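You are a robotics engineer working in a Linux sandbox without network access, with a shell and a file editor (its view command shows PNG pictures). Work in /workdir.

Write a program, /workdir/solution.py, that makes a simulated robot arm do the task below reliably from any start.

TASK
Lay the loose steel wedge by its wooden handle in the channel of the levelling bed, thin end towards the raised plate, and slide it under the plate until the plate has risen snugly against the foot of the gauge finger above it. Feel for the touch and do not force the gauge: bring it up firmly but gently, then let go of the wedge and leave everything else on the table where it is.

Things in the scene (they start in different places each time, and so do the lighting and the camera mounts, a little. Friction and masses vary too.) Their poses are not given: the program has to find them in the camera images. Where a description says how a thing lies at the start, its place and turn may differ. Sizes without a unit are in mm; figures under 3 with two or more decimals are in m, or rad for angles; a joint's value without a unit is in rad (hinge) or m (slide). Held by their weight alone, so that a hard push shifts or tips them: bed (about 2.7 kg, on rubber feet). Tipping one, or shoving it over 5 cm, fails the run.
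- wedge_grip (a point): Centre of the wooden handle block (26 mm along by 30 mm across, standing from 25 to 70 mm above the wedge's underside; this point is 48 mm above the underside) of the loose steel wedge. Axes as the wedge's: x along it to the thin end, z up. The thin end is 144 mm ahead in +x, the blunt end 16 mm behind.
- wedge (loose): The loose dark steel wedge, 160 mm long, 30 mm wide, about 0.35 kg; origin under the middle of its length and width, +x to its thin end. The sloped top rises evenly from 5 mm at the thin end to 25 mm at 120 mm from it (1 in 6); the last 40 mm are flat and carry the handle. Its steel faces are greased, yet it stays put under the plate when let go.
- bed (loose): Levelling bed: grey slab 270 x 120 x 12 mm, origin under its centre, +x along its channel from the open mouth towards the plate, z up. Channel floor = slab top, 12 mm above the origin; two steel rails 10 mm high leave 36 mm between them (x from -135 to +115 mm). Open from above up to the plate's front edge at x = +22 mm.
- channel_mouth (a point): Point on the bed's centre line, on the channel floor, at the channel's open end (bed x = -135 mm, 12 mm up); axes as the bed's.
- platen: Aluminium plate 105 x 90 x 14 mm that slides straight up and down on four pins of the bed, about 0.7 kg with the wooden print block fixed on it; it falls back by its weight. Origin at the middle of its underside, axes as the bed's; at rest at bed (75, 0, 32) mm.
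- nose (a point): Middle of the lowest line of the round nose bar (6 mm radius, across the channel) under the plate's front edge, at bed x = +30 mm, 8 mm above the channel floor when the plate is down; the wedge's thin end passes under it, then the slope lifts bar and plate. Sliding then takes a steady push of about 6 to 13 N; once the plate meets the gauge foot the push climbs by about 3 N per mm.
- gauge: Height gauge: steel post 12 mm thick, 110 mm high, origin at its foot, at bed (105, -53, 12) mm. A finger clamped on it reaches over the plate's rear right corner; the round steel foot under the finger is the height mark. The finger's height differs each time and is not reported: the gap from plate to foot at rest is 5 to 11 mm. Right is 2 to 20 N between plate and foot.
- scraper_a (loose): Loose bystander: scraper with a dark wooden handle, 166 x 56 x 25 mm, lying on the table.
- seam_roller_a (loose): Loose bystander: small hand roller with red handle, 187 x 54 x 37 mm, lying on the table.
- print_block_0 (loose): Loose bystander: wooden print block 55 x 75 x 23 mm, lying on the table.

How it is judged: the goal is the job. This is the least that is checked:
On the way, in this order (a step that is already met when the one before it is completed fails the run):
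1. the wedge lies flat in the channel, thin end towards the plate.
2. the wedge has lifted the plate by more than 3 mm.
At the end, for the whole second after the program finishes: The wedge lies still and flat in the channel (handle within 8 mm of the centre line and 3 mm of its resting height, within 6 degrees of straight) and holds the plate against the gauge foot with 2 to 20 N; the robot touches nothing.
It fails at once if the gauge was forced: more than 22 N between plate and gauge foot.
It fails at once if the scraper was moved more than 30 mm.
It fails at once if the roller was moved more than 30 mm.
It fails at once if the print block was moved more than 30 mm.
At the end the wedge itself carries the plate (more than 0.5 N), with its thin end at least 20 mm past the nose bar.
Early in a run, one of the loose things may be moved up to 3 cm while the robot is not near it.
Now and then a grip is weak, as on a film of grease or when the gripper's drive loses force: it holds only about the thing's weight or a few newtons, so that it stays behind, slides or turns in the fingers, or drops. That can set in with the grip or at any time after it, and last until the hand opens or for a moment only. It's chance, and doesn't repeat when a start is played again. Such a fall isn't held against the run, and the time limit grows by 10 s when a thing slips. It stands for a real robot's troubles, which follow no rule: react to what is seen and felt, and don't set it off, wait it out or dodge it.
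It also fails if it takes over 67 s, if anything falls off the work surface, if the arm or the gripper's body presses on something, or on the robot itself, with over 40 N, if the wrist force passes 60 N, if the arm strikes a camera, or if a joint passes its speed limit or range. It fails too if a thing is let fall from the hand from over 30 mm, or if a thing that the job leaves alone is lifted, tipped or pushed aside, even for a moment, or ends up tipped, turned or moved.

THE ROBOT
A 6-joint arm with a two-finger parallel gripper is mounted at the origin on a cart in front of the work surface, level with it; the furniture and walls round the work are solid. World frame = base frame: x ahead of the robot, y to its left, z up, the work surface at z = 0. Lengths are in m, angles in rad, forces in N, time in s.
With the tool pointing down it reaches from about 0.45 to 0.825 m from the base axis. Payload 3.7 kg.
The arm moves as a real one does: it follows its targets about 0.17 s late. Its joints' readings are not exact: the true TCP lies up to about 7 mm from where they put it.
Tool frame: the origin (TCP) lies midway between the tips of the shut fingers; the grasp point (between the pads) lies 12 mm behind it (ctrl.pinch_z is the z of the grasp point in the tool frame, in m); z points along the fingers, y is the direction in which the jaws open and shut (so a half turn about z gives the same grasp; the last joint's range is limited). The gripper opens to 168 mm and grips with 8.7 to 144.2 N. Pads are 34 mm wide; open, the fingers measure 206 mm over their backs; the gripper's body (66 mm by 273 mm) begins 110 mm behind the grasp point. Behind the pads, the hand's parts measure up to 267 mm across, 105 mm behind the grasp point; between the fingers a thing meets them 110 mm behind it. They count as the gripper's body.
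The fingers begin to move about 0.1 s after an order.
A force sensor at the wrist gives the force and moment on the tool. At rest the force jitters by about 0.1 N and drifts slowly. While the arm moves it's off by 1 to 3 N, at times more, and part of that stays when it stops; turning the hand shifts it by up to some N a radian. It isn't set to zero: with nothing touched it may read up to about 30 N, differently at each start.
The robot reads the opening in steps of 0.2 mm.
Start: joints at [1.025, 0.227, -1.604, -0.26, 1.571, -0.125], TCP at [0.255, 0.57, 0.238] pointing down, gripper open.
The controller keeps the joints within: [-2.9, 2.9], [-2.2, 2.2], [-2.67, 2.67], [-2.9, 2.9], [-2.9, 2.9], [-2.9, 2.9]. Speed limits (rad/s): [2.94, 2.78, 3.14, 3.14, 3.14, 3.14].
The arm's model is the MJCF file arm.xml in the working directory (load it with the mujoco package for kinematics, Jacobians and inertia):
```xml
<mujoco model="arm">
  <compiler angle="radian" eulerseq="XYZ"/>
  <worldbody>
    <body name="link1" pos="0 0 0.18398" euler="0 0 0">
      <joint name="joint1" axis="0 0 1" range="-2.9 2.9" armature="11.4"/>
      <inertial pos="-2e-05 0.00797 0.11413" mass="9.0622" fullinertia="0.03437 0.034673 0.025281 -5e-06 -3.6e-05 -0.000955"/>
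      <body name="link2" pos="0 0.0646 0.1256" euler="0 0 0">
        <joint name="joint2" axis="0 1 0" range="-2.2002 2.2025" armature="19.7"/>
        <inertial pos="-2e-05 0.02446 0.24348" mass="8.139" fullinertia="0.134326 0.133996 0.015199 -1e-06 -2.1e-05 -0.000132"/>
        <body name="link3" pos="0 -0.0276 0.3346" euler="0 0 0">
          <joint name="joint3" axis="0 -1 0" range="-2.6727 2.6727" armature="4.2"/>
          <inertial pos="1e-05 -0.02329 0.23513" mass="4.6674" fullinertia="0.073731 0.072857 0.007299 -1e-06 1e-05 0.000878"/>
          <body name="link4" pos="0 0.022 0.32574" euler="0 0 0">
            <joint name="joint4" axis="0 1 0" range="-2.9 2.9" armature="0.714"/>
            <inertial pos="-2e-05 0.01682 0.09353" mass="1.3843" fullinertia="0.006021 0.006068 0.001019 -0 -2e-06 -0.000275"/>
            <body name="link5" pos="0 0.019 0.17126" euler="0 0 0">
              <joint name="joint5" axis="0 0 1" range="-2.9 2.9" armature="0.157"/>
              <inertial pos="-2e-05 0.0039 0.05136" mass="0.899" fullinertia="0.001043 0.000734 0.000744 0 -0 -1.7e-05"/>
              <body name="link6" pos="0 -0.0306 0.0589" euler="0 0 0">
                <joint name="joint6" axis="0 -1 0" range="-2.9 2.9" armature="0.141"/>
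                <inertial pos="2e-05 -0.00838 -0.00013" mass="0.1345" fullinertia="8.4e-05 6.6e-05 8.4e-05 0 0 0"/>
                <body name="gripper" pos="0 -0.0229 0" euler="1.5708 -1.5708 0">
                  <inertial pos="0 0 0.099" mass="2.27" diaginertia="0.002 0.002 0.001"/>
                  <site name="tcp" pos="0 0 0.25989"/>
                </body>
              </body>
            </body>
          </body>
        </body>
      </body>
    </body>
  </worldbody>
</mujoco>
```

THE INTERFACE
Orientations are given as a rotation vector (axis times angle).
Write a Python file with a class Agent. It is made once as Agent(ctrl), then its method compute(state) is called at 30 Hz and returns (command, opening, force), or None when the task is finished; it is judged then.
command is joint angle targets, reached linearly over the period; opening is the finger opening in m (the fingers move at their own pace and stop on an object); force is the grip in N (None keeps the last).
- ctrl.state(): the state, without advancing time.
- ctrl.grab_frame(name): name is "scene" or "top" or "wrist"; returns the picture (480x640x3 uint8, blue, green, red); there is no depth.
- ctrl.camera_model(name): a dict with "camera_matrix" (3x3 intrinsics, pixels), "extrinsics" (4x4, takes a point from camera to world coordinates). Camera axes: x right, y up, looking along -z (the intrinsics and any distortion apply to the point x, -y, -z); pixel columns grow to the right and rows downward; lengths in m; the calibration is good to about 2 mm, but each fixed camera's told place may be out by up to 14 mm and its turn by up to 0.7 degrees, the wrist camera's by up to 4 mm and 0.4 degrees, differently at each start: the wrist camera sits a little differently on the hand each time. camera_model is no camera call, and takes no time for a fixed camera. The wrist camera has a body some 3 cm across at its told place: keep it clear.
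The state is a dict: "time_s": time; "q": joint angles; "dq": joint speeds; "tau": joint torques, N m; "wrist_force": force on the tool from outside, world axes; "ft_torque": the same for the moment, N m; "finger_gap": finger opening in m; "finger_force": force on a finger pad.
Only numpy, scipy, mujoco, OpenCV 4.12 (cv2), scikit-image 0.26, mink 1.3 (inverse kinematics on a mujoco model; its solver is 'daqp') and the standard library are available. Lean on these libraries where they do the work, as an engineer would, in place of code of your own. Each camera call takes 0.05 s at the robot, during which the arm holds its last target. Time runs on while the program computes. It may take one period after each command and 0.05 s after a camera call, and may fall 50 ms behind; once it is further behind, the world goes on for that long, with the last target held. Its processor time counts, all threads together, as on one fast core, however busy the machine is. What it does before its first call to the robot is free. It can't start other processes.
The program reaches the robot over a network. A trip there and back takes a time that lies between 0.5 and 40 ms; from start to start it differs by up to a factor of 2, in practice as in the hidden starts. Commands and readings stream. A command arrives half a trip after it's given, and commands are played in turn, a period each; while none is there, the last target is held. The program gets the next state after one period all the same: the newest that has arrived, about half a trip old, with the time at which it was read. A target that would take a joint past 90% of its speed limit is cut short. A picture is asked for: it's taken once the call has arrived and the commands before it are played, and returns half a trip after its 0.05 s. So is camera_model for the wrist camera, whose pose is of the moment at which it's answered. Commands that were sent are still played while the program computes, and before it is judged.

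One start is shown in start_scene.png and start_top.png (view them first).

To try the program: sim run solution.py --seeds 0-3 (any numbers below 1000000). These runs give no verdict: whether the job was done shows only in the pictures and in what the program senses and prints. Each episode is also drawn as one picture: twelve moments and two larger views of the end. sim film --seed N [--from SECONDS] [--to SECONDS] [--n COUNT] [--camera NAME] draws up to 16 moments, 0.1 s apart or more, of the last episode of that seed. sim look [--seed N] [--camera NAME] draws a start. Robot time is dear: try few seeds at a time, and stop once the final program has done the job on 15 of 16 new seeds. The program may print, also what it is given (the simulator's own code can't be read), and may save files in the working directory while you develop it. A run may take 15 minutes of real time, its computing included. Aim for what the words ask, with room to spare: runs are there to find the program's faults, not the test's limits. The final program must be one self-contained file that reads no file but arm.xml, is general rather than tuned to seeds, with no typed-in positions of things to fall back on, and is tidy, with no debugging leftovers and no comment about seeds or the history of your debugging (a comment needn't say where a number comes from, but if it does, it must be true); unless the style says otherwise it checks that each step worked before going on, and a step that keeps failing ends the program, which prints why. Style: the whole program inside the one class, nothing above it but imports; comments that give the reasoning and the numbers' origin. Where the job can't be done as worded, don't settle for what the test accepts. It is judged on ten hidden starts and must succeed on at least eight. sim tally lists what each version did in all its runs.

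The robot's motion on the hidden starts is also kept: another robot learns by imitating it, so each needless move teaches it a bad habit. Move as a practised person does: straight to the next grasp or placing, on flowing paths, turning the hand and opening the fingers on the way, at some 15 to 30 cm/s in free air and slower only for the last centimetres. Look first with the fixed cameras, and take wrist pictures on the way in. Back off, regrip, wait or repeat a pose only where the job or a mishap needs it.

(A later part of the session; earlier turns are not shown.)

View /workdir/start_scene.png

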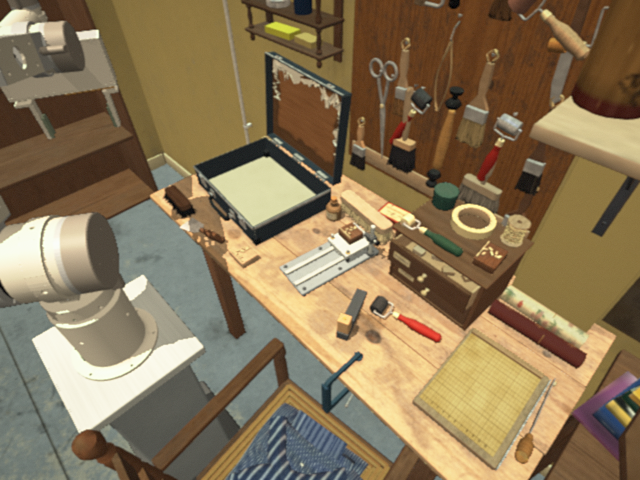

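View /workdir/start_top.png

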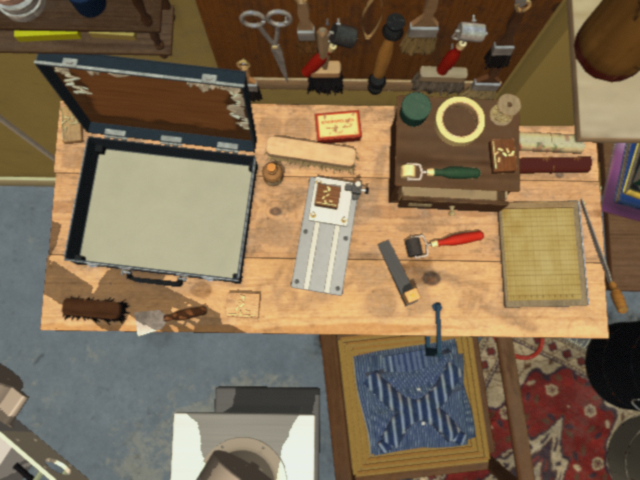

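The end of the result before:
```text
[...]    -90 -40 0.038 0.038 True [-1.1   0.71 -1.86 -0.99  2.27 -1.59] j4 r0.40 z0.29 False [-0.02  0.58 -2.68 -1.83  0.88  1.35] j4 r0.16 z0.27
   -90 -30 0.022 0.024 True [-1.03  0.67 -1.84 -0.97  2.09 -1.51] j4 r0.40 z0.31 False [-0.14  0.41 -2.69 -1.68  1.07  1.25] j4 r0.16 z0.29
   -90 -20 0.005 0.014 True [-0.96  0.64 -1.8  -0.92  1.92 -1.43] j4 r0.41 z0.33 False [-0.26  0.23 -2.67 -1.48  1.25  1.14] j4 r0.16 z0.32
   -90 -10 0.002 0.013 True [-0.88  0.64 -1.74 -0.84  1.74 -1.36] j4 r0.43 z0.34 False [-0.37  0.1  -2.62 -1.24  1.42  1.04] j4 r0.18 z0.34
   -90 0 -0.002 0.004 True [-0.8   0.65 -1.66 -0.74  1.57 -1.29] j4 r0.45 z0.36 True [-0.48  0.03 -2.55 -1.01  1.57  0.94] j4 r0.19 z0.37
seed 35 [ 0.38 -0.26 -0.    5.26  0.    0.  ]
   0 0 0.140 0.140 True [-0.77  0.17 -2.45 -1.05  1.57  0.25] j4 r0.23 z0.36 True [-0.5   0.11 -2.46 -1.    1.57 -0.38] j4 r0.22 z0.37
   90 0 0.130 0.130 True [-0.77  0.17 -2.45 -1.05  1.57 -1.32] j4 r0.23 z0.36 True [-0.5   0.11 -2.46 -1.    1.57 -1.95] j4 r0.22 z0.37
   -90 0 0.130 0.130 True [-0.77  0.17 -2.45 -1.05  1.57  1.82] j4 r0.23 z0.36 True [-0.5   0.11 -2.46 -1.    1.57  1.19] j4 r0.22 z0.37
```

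```bash
cd /workdir; python - <<'E'
s=open('solution.py').read()
a=s.index('        options = []\n');b=s.index('    def body_points')
s=s[:a]+'''        options = []
        for turn, lean, higher in itertools.product(np.radians((0, 90, -90)), np.radians(range(-30, 31, 10)),
                                                    (0.0, 0.006, 0.012)):
            hold = self.frame([0, 0, self.GRIP_Z + higher, turn, lean, 0])
            pick = self.hand_pose(self.frame(self.wedge) @ hold)
            laid, driven = (self.hand_over_bed(np.linalg.inv(hold), x, self.FLOOR)
                            for x in (self.LAY_X, self.LAST_TOUCH_X))
            room = min(self.room(self.body_points(pose)) for pose in (pick, driven))
            cost = (max(0.0, 0.03 - room) / 0.015) ** 2 + abs(lean) + 40 * higher + 0.1 * abs(pick[3] - self.goal()[3])
            options.append((cost, pick, laid))
        best_cost, best = np.inf, None
        for cost, pick, laid in sorted(options, key=lambda option: option[0]):
            if cost < best_cost:
                cost += self.strain(pick) + self.strain(laid)
            if cost < best_cost:
                best_cost, best = cost, pick
        if best is None:
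            raise self.GiveUp("no grasp of the handle is within reach")
        return best

'''+s[b:]
a=s.index('    def reachable');b=s.index('    @staticmethod\n    def bearing')
s=s[:a]+'''    def strain(self, pose):
        """A cost for joints within 0.25 rad of their limits; infinite within 0.05 rad or out of reach."""
        bearing = self.bearing(pose)
        q = self.joints(pose, np.r_[bearing, self.q[1:5], bearing - pose[3]], rounds=7)
        spare = (self.arm.model.jnt_range[:, 1] - abs(q)).min()
        if spare < 0.05 or not np.allclose(self.hand(q), self.frame(pose), atol=1e-3):
            return np.inf
        return (max(0.0, 0.25 - spare) / 0.2) ** 2

'''+s[b:]
s=s.replace('''        *_, (column, row) = cv2.minMaxLoc(cv2.matchTemplate(dark.astype(np.float32), template, cv2.TM_CCORR))
        return np.r_[points[row + 8, column + 75], -0.06, 0, 0]''','''        scores = cv2.filter2D(dark, -1, template, anchor=(75, 8))
        scores[np.linalg.norm(points - self.bed[:3], axis=-1) > 0.35] = -np.inf
        return np.r_[points.reshape(-1, 3)[scores.argmax()], -0.06, 0, 0]''')
open('solution.py','w').write(s)
E
cat > dev/wrap.py <<'E'


import pickle as _pk, time as _tm
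_Base = Agent
class Agent(_Base):
    def __init__(s, c):
        s.L = []; s.V = []; s.F = []; s.ph = None; s.tag = '%.0f' % _tm.time()
        super().__init__(c)
    def phase(s):
        g = s.script; n = []
        while g is not None and hasattr(g, 'gi_code'):
            n.append(g.gi_code.co_name); g = g.gi_yieldfrom
        return '/'.join([x for x in n if x not in ('job', 'play', 'wait', 'attempt')][:1])
    def view(s, image, m, cam):
        v = super().view(image, m, cam); v.id = len(s.V); s.V.append((image, m, cam, dict(s.state))); return v
    def fit(s, view, shape, pose, depth, *a, **k):
        r = super().fit(view, shape, pose, depth, *a, **k)
        if depth:
            s.F.append((view.id, len(shape), r, pose))
            print('  fit', 'wedge' if len(shape) == 2 else 'bed', '%.2f' % r[0], (r[1][:3] * 1000).round(1), np.degrees(r[1][3:]).round(1))
        return r
    def choose_grasp(s, *a, **k):
        p = super().choose_grasp(*a, **k); h = s.pose_of(np.linalg.inv(s.frame(s.wedge)) @ s.frame(p))
        print('  grasp', np.degrees(h[3:5]).round(), h[2].round(3), 'room %.3f' % s.room(s.body_points(p)), s.wedge.round(3)[:4], s.bed.round(3)[:4]); return p
    def compute(s, st):
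        np.set_printoptions(suppress=True)
        r = None
        try:
            r = super().compute(st)
        finally:
            ph = s.phase()
            if ph != s.ph: print('%.2f' % st['time_s'], ph, getattr(s, 'way_out', '') if ph in ('lift',) else ''); s.ph = ph
            if r is None:
                _pk.dump((s.L, s.V, s.F), open(f'/workdir/dev/log/{s.tag}.pkl', 'wb')); print('log', s.tag)
        if r is not None:
            s.L.append(dict(st, ph=ph, target=s.target.copy(), bed=s.bed.copy(), held=getattr(s, 'held', None), tare=getattr(s, 'tare', None)))
        return r
E
cat > dev/run.sh <<'E'
cd /workdir; mkdir -p dev/log; S=$1; shift; cat solution.py dev/wrap.py "$@" > dev/dbg.py; sim run dev/dbg.py --seeds $S
E
cat > dev/show.py <<'E'
from t4 import *
from plot import *
tags=sys.argv[1:];A=Agent(C(0));cols=[];rows=[]
fs=sorted(glob.glob('dev/log/*.pkl'))
for tag in tags:
    L,V,F=pickle.load(open(fs[int(tag)] if tag[0]=='-' else f'dev/log/{tag}.pkl','rb'))
    S=[l for l in L if l['ph'] in('lay','slide','release','repush') and l['held'] is not None]
    if S:
        tare=[l['tare'] for l in S if l['tare'] is not None][-1];B=A.frame(S[-1]['bed']);R=B[:3,:3];Bi=np.linalg.inv(B)
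        t=[l['time_s'] for l in S];f=np.array([(l['wrist_force']-tare[:3])@R for l in S])
        H=[A.hand(l['q']) for l in S]
        M=np.array([(l['ft_torque']-tare[3:]+np.cross(h[:3,2]*.2484,l['wrist_force']-tare[:3]))@R for l,h in zip(S,H)])
        W=np.array([A.pose_of(Bi@h@l['held']) for l,h in zip(S,H)]);Wc=np.array([A.pose_of(Bi@A.frame(l['target'])@l['held']) for l in S])
        w=1900//len(tags)
        cols.append(np.vstack([plot(t,f*[-1,1,1],'push,Fy,Fz '+tag,w),plot(t,M,'M at grasp',w,220),plot(t,np.c_[W[:,1],Wc[:,1],(W[:,2]-.012),(Wc[:,2]-.012),Wc[:,0]-W[:,0]].clip(-.006,.006)*1000,'y,yc,z,zc,xlag',w,260),plot(W[:,0]*1000+144,-f[:,0],'push vs tip',w),plot(t,np.c_[np.degrees(W[:,3:]),[l['finger_force']/50 for l in S]],'yaw pitch roll ff/50',w,200)]))
    T=[]
    for vid in sorted({x[0] for x in F}):
        I,m_,cam,st=V[vid];v=A.view(I,m_,cam);I=I.copy()
        for x in F:
            if x[0]==vid: draw(A,v,A.wedge_shape if x[1]==2 else A.bed_shape,x[2][1],I)
        cv2.putText(I,'%s %.2f'%(tag,st['time_s']),(5,350),0,.5,(255,255,255));T.append(I[:360])
    rows+=T
if cols: cv2.imwrite('dev/m.png',np.hstack(cols))
rows+=[rows[0]*0]*(-len(rows)%3)
cv2.imwrite('dev/m2.png',np.vstack([np.hstack(rows[i:i+3]) for i in range(0,len(rows),3)]))
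E
bash dev/run.sh 0-1; python dev/show.py -2 -1
```

View /workdir/dev/m.png

View /workdir/dev/m2.png

```text
seed 0: ran (9.93 s, 0.35 s of it while the program computed)
  peaks (forces smoothed over 0.04 s; joint_speed as a share of its limit): {'wrist_N': 9.71, 'joint_speed': 0.35}
  printed:
      grasp [0. 0.] 0.055 room 0.033 [ 0.448 -0.496 -0.     6.92 ] [ 0.575 -0.19   0.    -0.224]
    0.00 reach 
      fit wedge 0.93 [ 446.  -494.   -33.3] [396.   0.   0.]
      grasp [-0.  0.] 0.055 room 0.034 [ 0.446 -0.494 -0.033  6.912] [ 0.575 -0.19  -0.033 -0.224]
    5.57 grasp 
      fit wedge 0.77 [ 458.3 -482.9  -30.4] [400.3   0.    0. ]
    6.00 carry 
      fit bed 0.26 [ 556.9 -188.3  -22.4] [-12.7   0.    0. ]
    Giving up: the bed is not where it was seen
    8.55  
    log 1799217920
seed 1: ran (25.29 s, 0.32 s of it while the program computed)
  peaks (forces smoothed over 0.04 s; joint_speed as a share of its limit): {'wrist_N': 28.82, 'joint_speed': 0.47}
  printed:
      grasp [ 90. -10.] 0.055 room 0.024 [ 0.477 -0.381 -0.     4.017] [ 0.551 -0.116  0.     0.196]
    0.00 reach 
      fit wedge 0.68 [ 480.4 -403.3  -12.8] [229.   0.   0.]
      grasp [ 90. -20.] 0.055 room 0.037 [ 0.48  -0.403 -0.013  3.997] [ 0.551 -0.116 -0.013  0.196]
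    5.10 grasp 
      fit wedge 0.98 [ 485.5 -406.6   -7.3] [229.1   0.    0. ]
    5.53 carry 
      fit bed 0.63 [ 563.8 -134.7   -5.8] [10.8  0.   0. ]
    8.14 lay 
    11.57 slide 
    22.64 release 
    23.98  
    log 1799217920
seed 0 drawn, picture: /workdir/pics/film_4_0.png
seed 1 drawn, picture: /workdir/pics/film_4_1.png
2 run
Traceback (most recent call last):
  File "/workdir/dev/show.py", line 6, in <module>
    L,V,F=pickle.load(open(fs[int(tag)] if tag[0]=='-' else f'dev/log/{tag}.pkl','rb'))
                           ~~^^^^^^^^^^
IndexError: list index out of range
```

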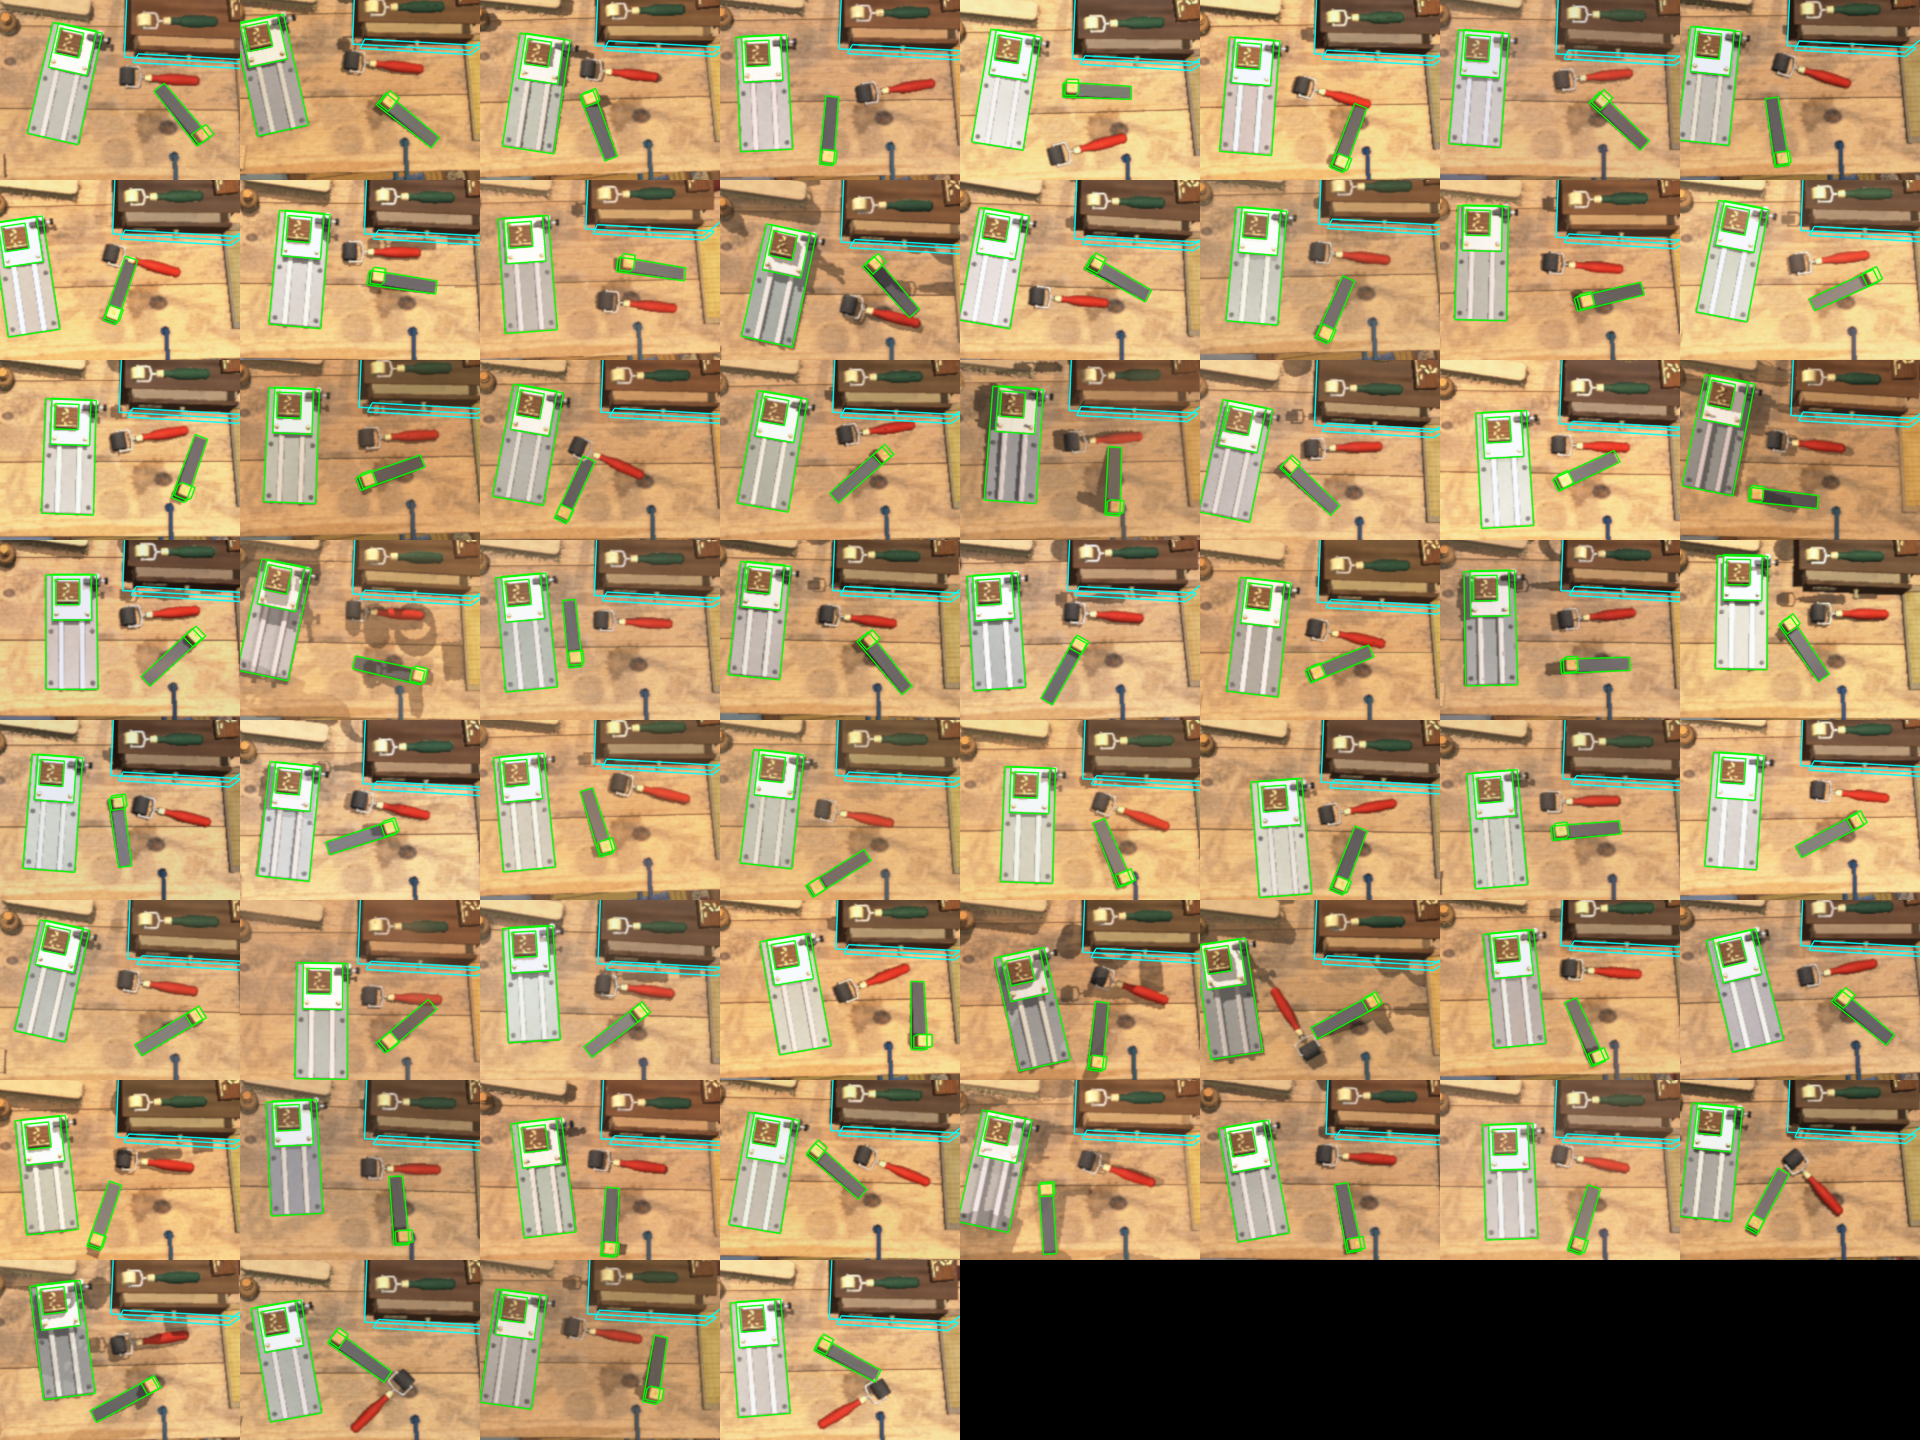

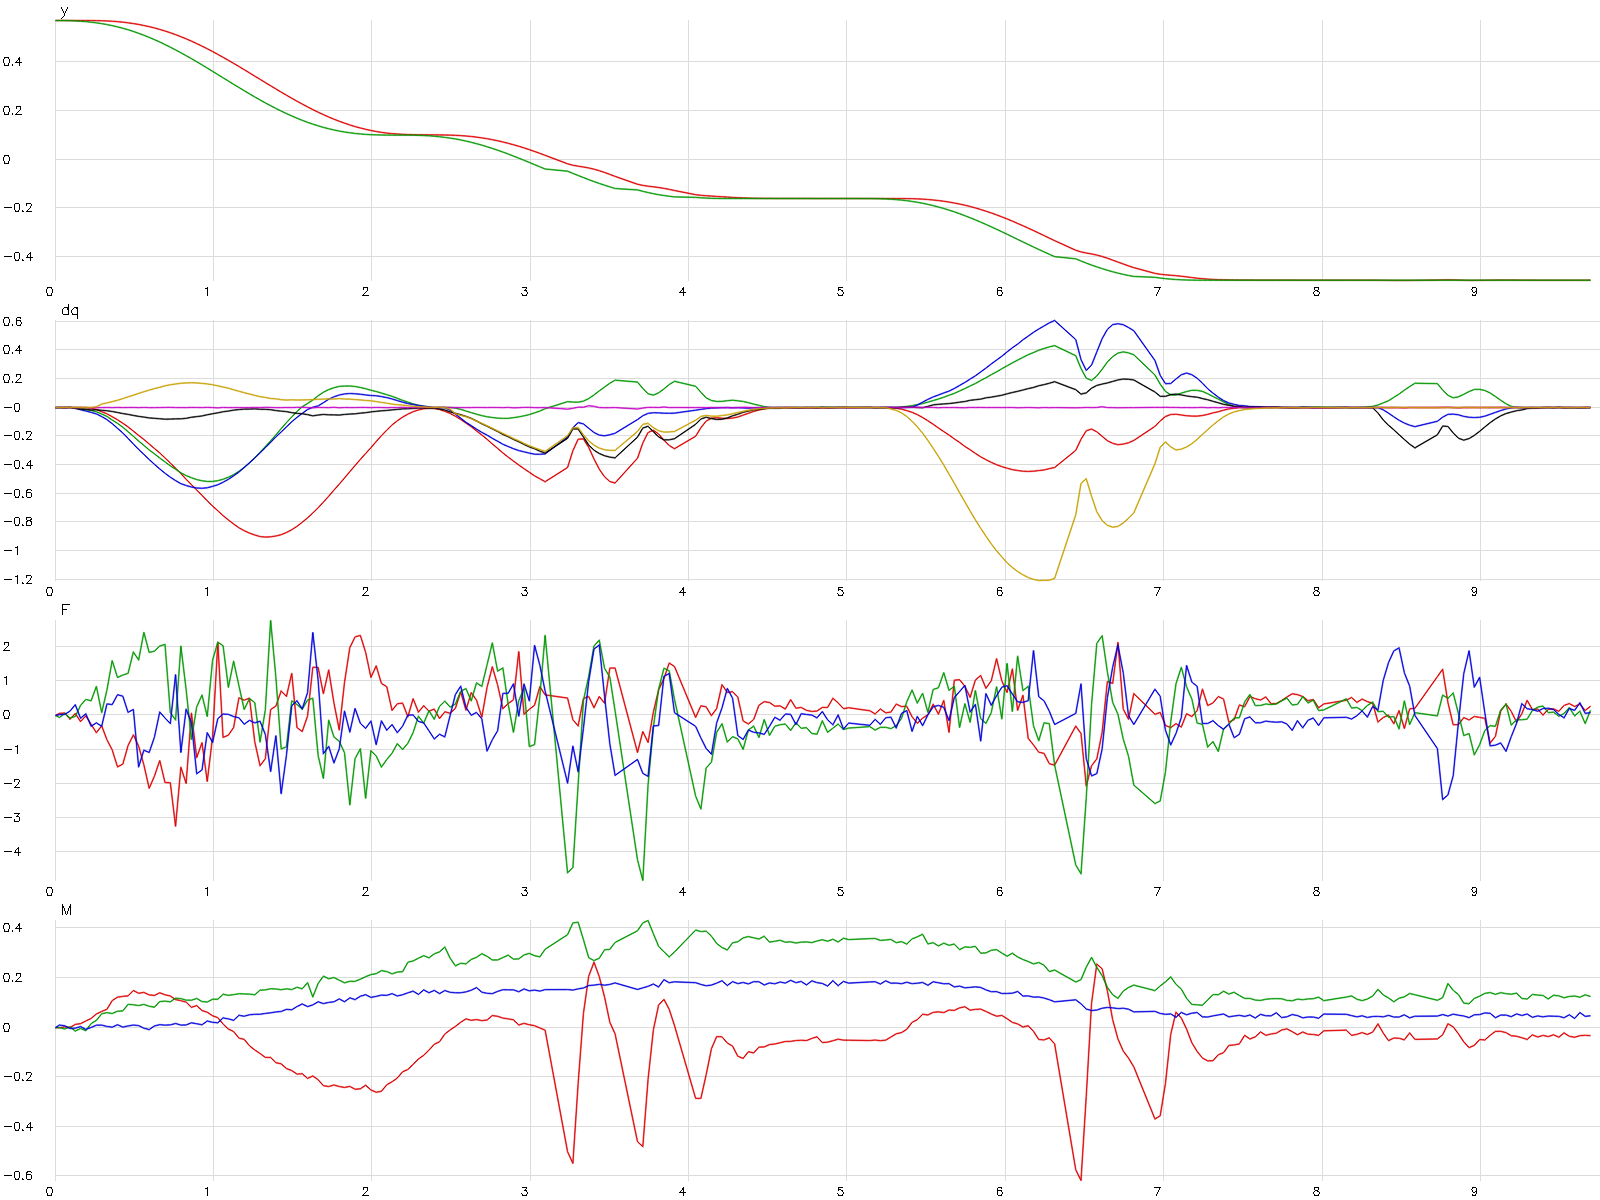

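```bash
cd /workdir; sed -i "s/'%.0f' % _tm.time()/'%.0f' % (_tm.time() % 1e6 * 1e4)/" dev/wrap.py; mv dev/log/1799217920.pkl dev/log/0001.pkl; rm dev/m.png dev/m2.png; python dev/show.py -1
```

View /workdir/dev/m.png

View /workdir/dev/m2.png

View /workdir/pics/film_4_1.png

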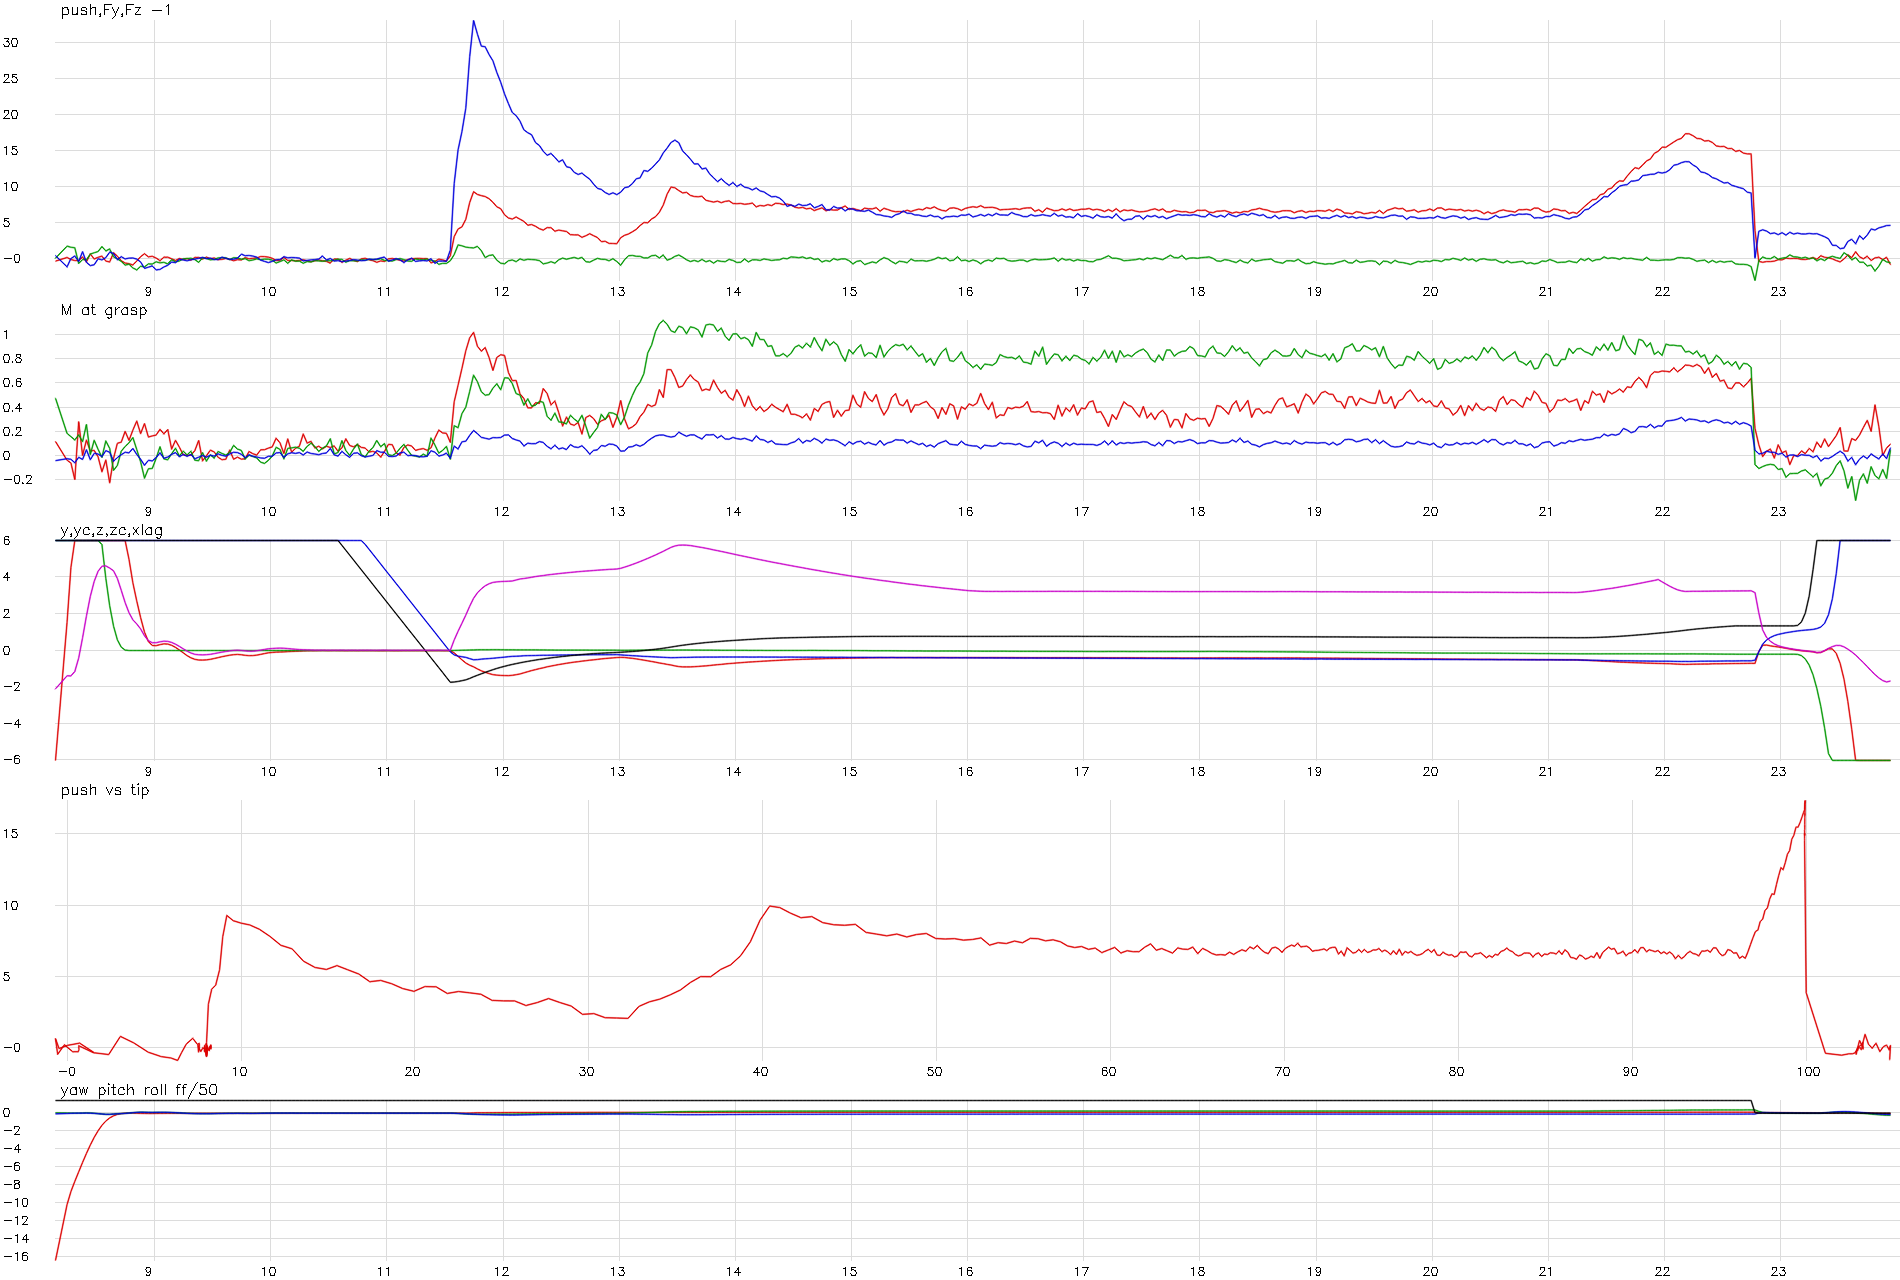

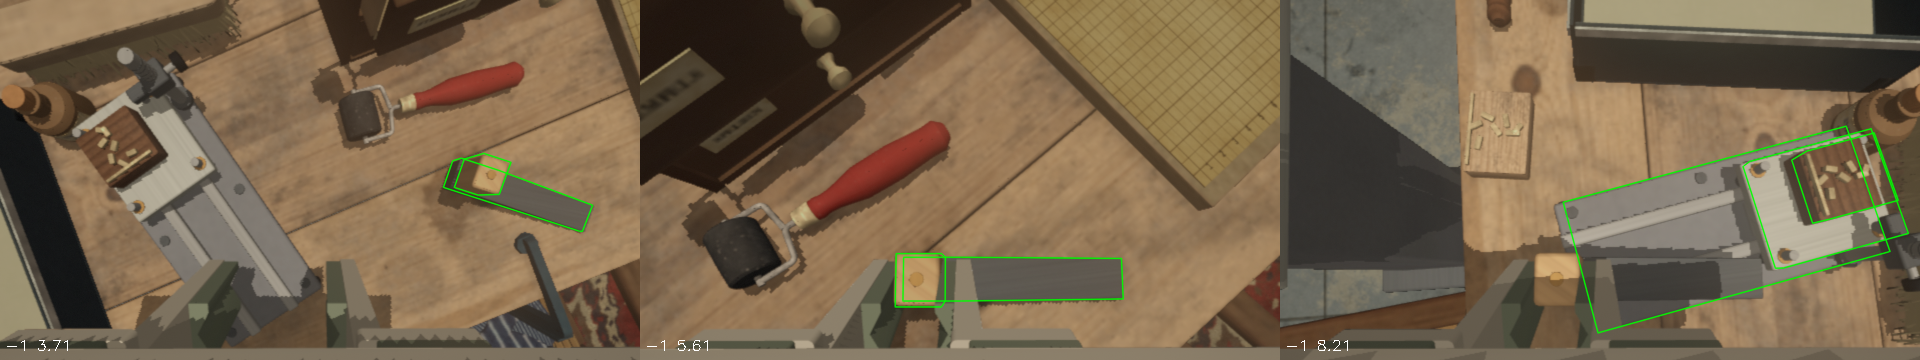

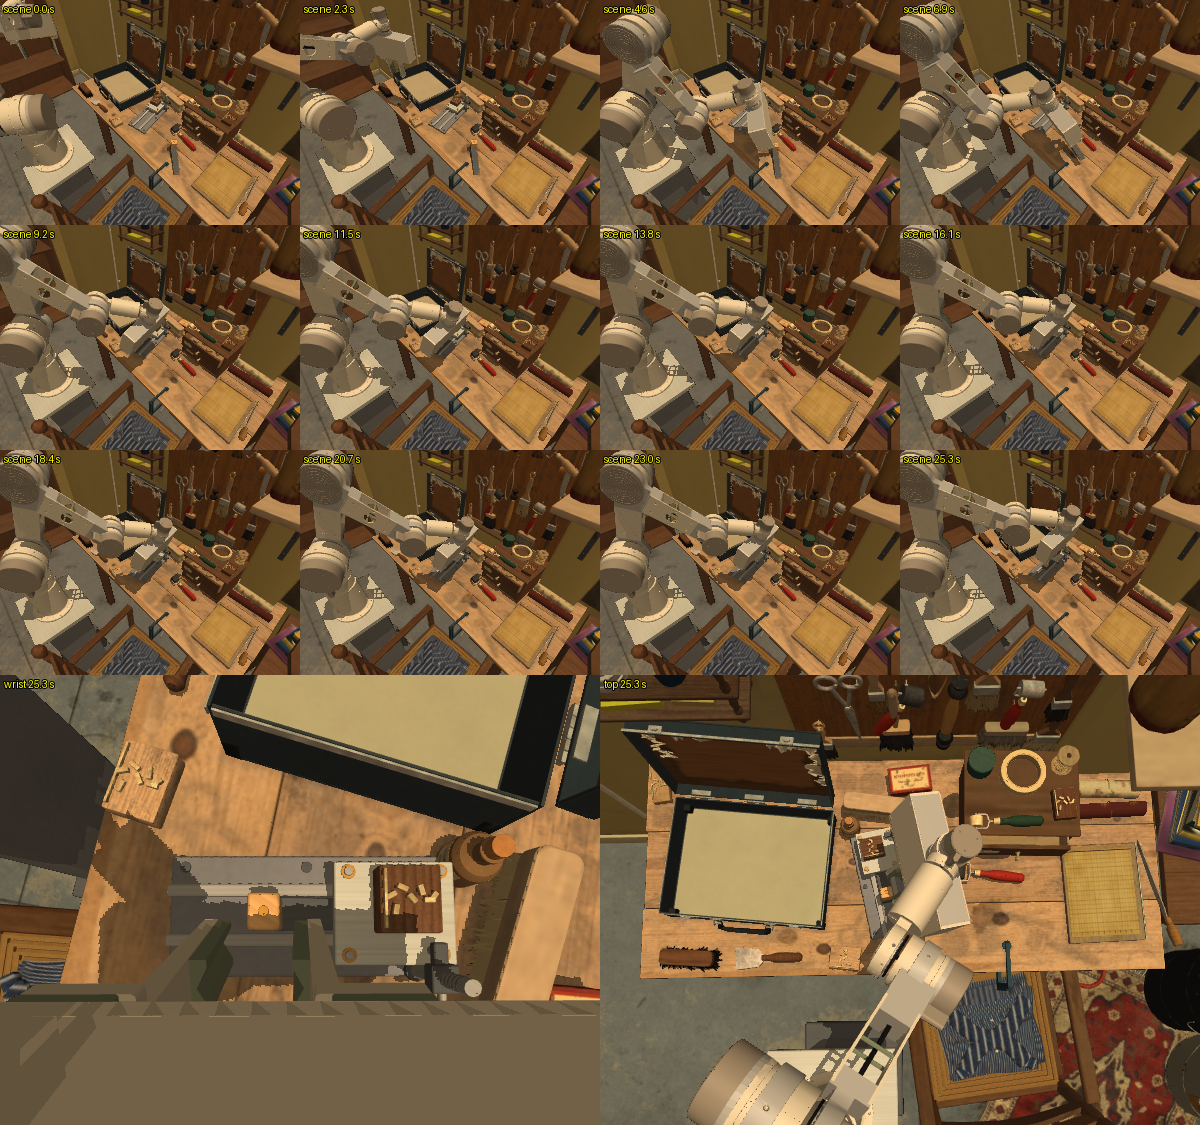

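```bash
cd /workdir; cat > dev/t6.py <<'E'
from t4 import *
from scipy.optimize import least_squares
A=Agent(C(0));A.state=D['st']
log,pics,sc=pickle.load(open('dev/p1.pkl','rb'))
mount=np.linalg.inv(fk(pics[3][4]['q']))@pics[3][1]['extrinsics'];K=pics[3][1]['camera_matrix']
ims=[(I,K,fk(a['q']+.37*(b['q']-a['q']))@mount,np.array([.5617,-.1916,-.0056,-.2235,0,0])) for I,M,a,b,c in [pics[i] for i in(0,3,4)]]
L,V,F=pickle.load(open('dev/log/0001.pkl','rb'));ims.append((*V[-1][:3],F[-1][2][1]-[.005,0,0,0,0,0]));print(V[-1][1],F[-1][3])
T=[]
for I,K,E,p in ims:
    v=A.view(I,K,E);q,p=A.fit(v,A.bed_shape[:1],p,True);print(q,p)
    row=[]
    for z in(.012,.046,.069):
        g=np.mgrid[.075:-.075:-.0005,-.16:.16:.0005];P=A.apply(A.frame(p),np.dstack([g[1],g[0],0*g[0]+z]))
        J=cv2.convertScaleAbs(cv2.remap(I,A.project(v,P).astype('f4'),None,2),alpha=1.4)
        for x in range(0,640,20):
            for y in range(10,300,20): J[y,x]=(0,255,0) if (x-320)%100 or (y-150)%100 else 0
        for x in range(20,640,100):
            for y in (50,150,250): cv2.drawMarker(J,(x,y),(0,0,255),0,5)
        row.append(J)
    T.append(np.hstack(row))
cv2.imwrite('dev/m.png',np.vstack(T))
E
python dev/t6.py
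```

View /workdir/dev/m.png

```text
[[361.9549   0.     322.0167]
 [  0.     361.9549 238.3468]
 [  0.       0.       1.    ]] [ 0.5702 -0.1341 -0.0128  0.1961  0.      0.    ]
0.7371050057154667 [ 0.5578 -0.1928 -0.0003 -0.224   0.      0.    ]
0.8945998803834724 [ 0.5574 -0.1902 -0.0143 -0.2226  0.      0.    ]
0.9151604786191297 [ 0.5597 -0.1857 -0.014  -0.2251  0.      0.    ]
0.6345784050340835 [ 0.5537 -0.1368 -0.0028  0.1871  0.      0.    ]
```

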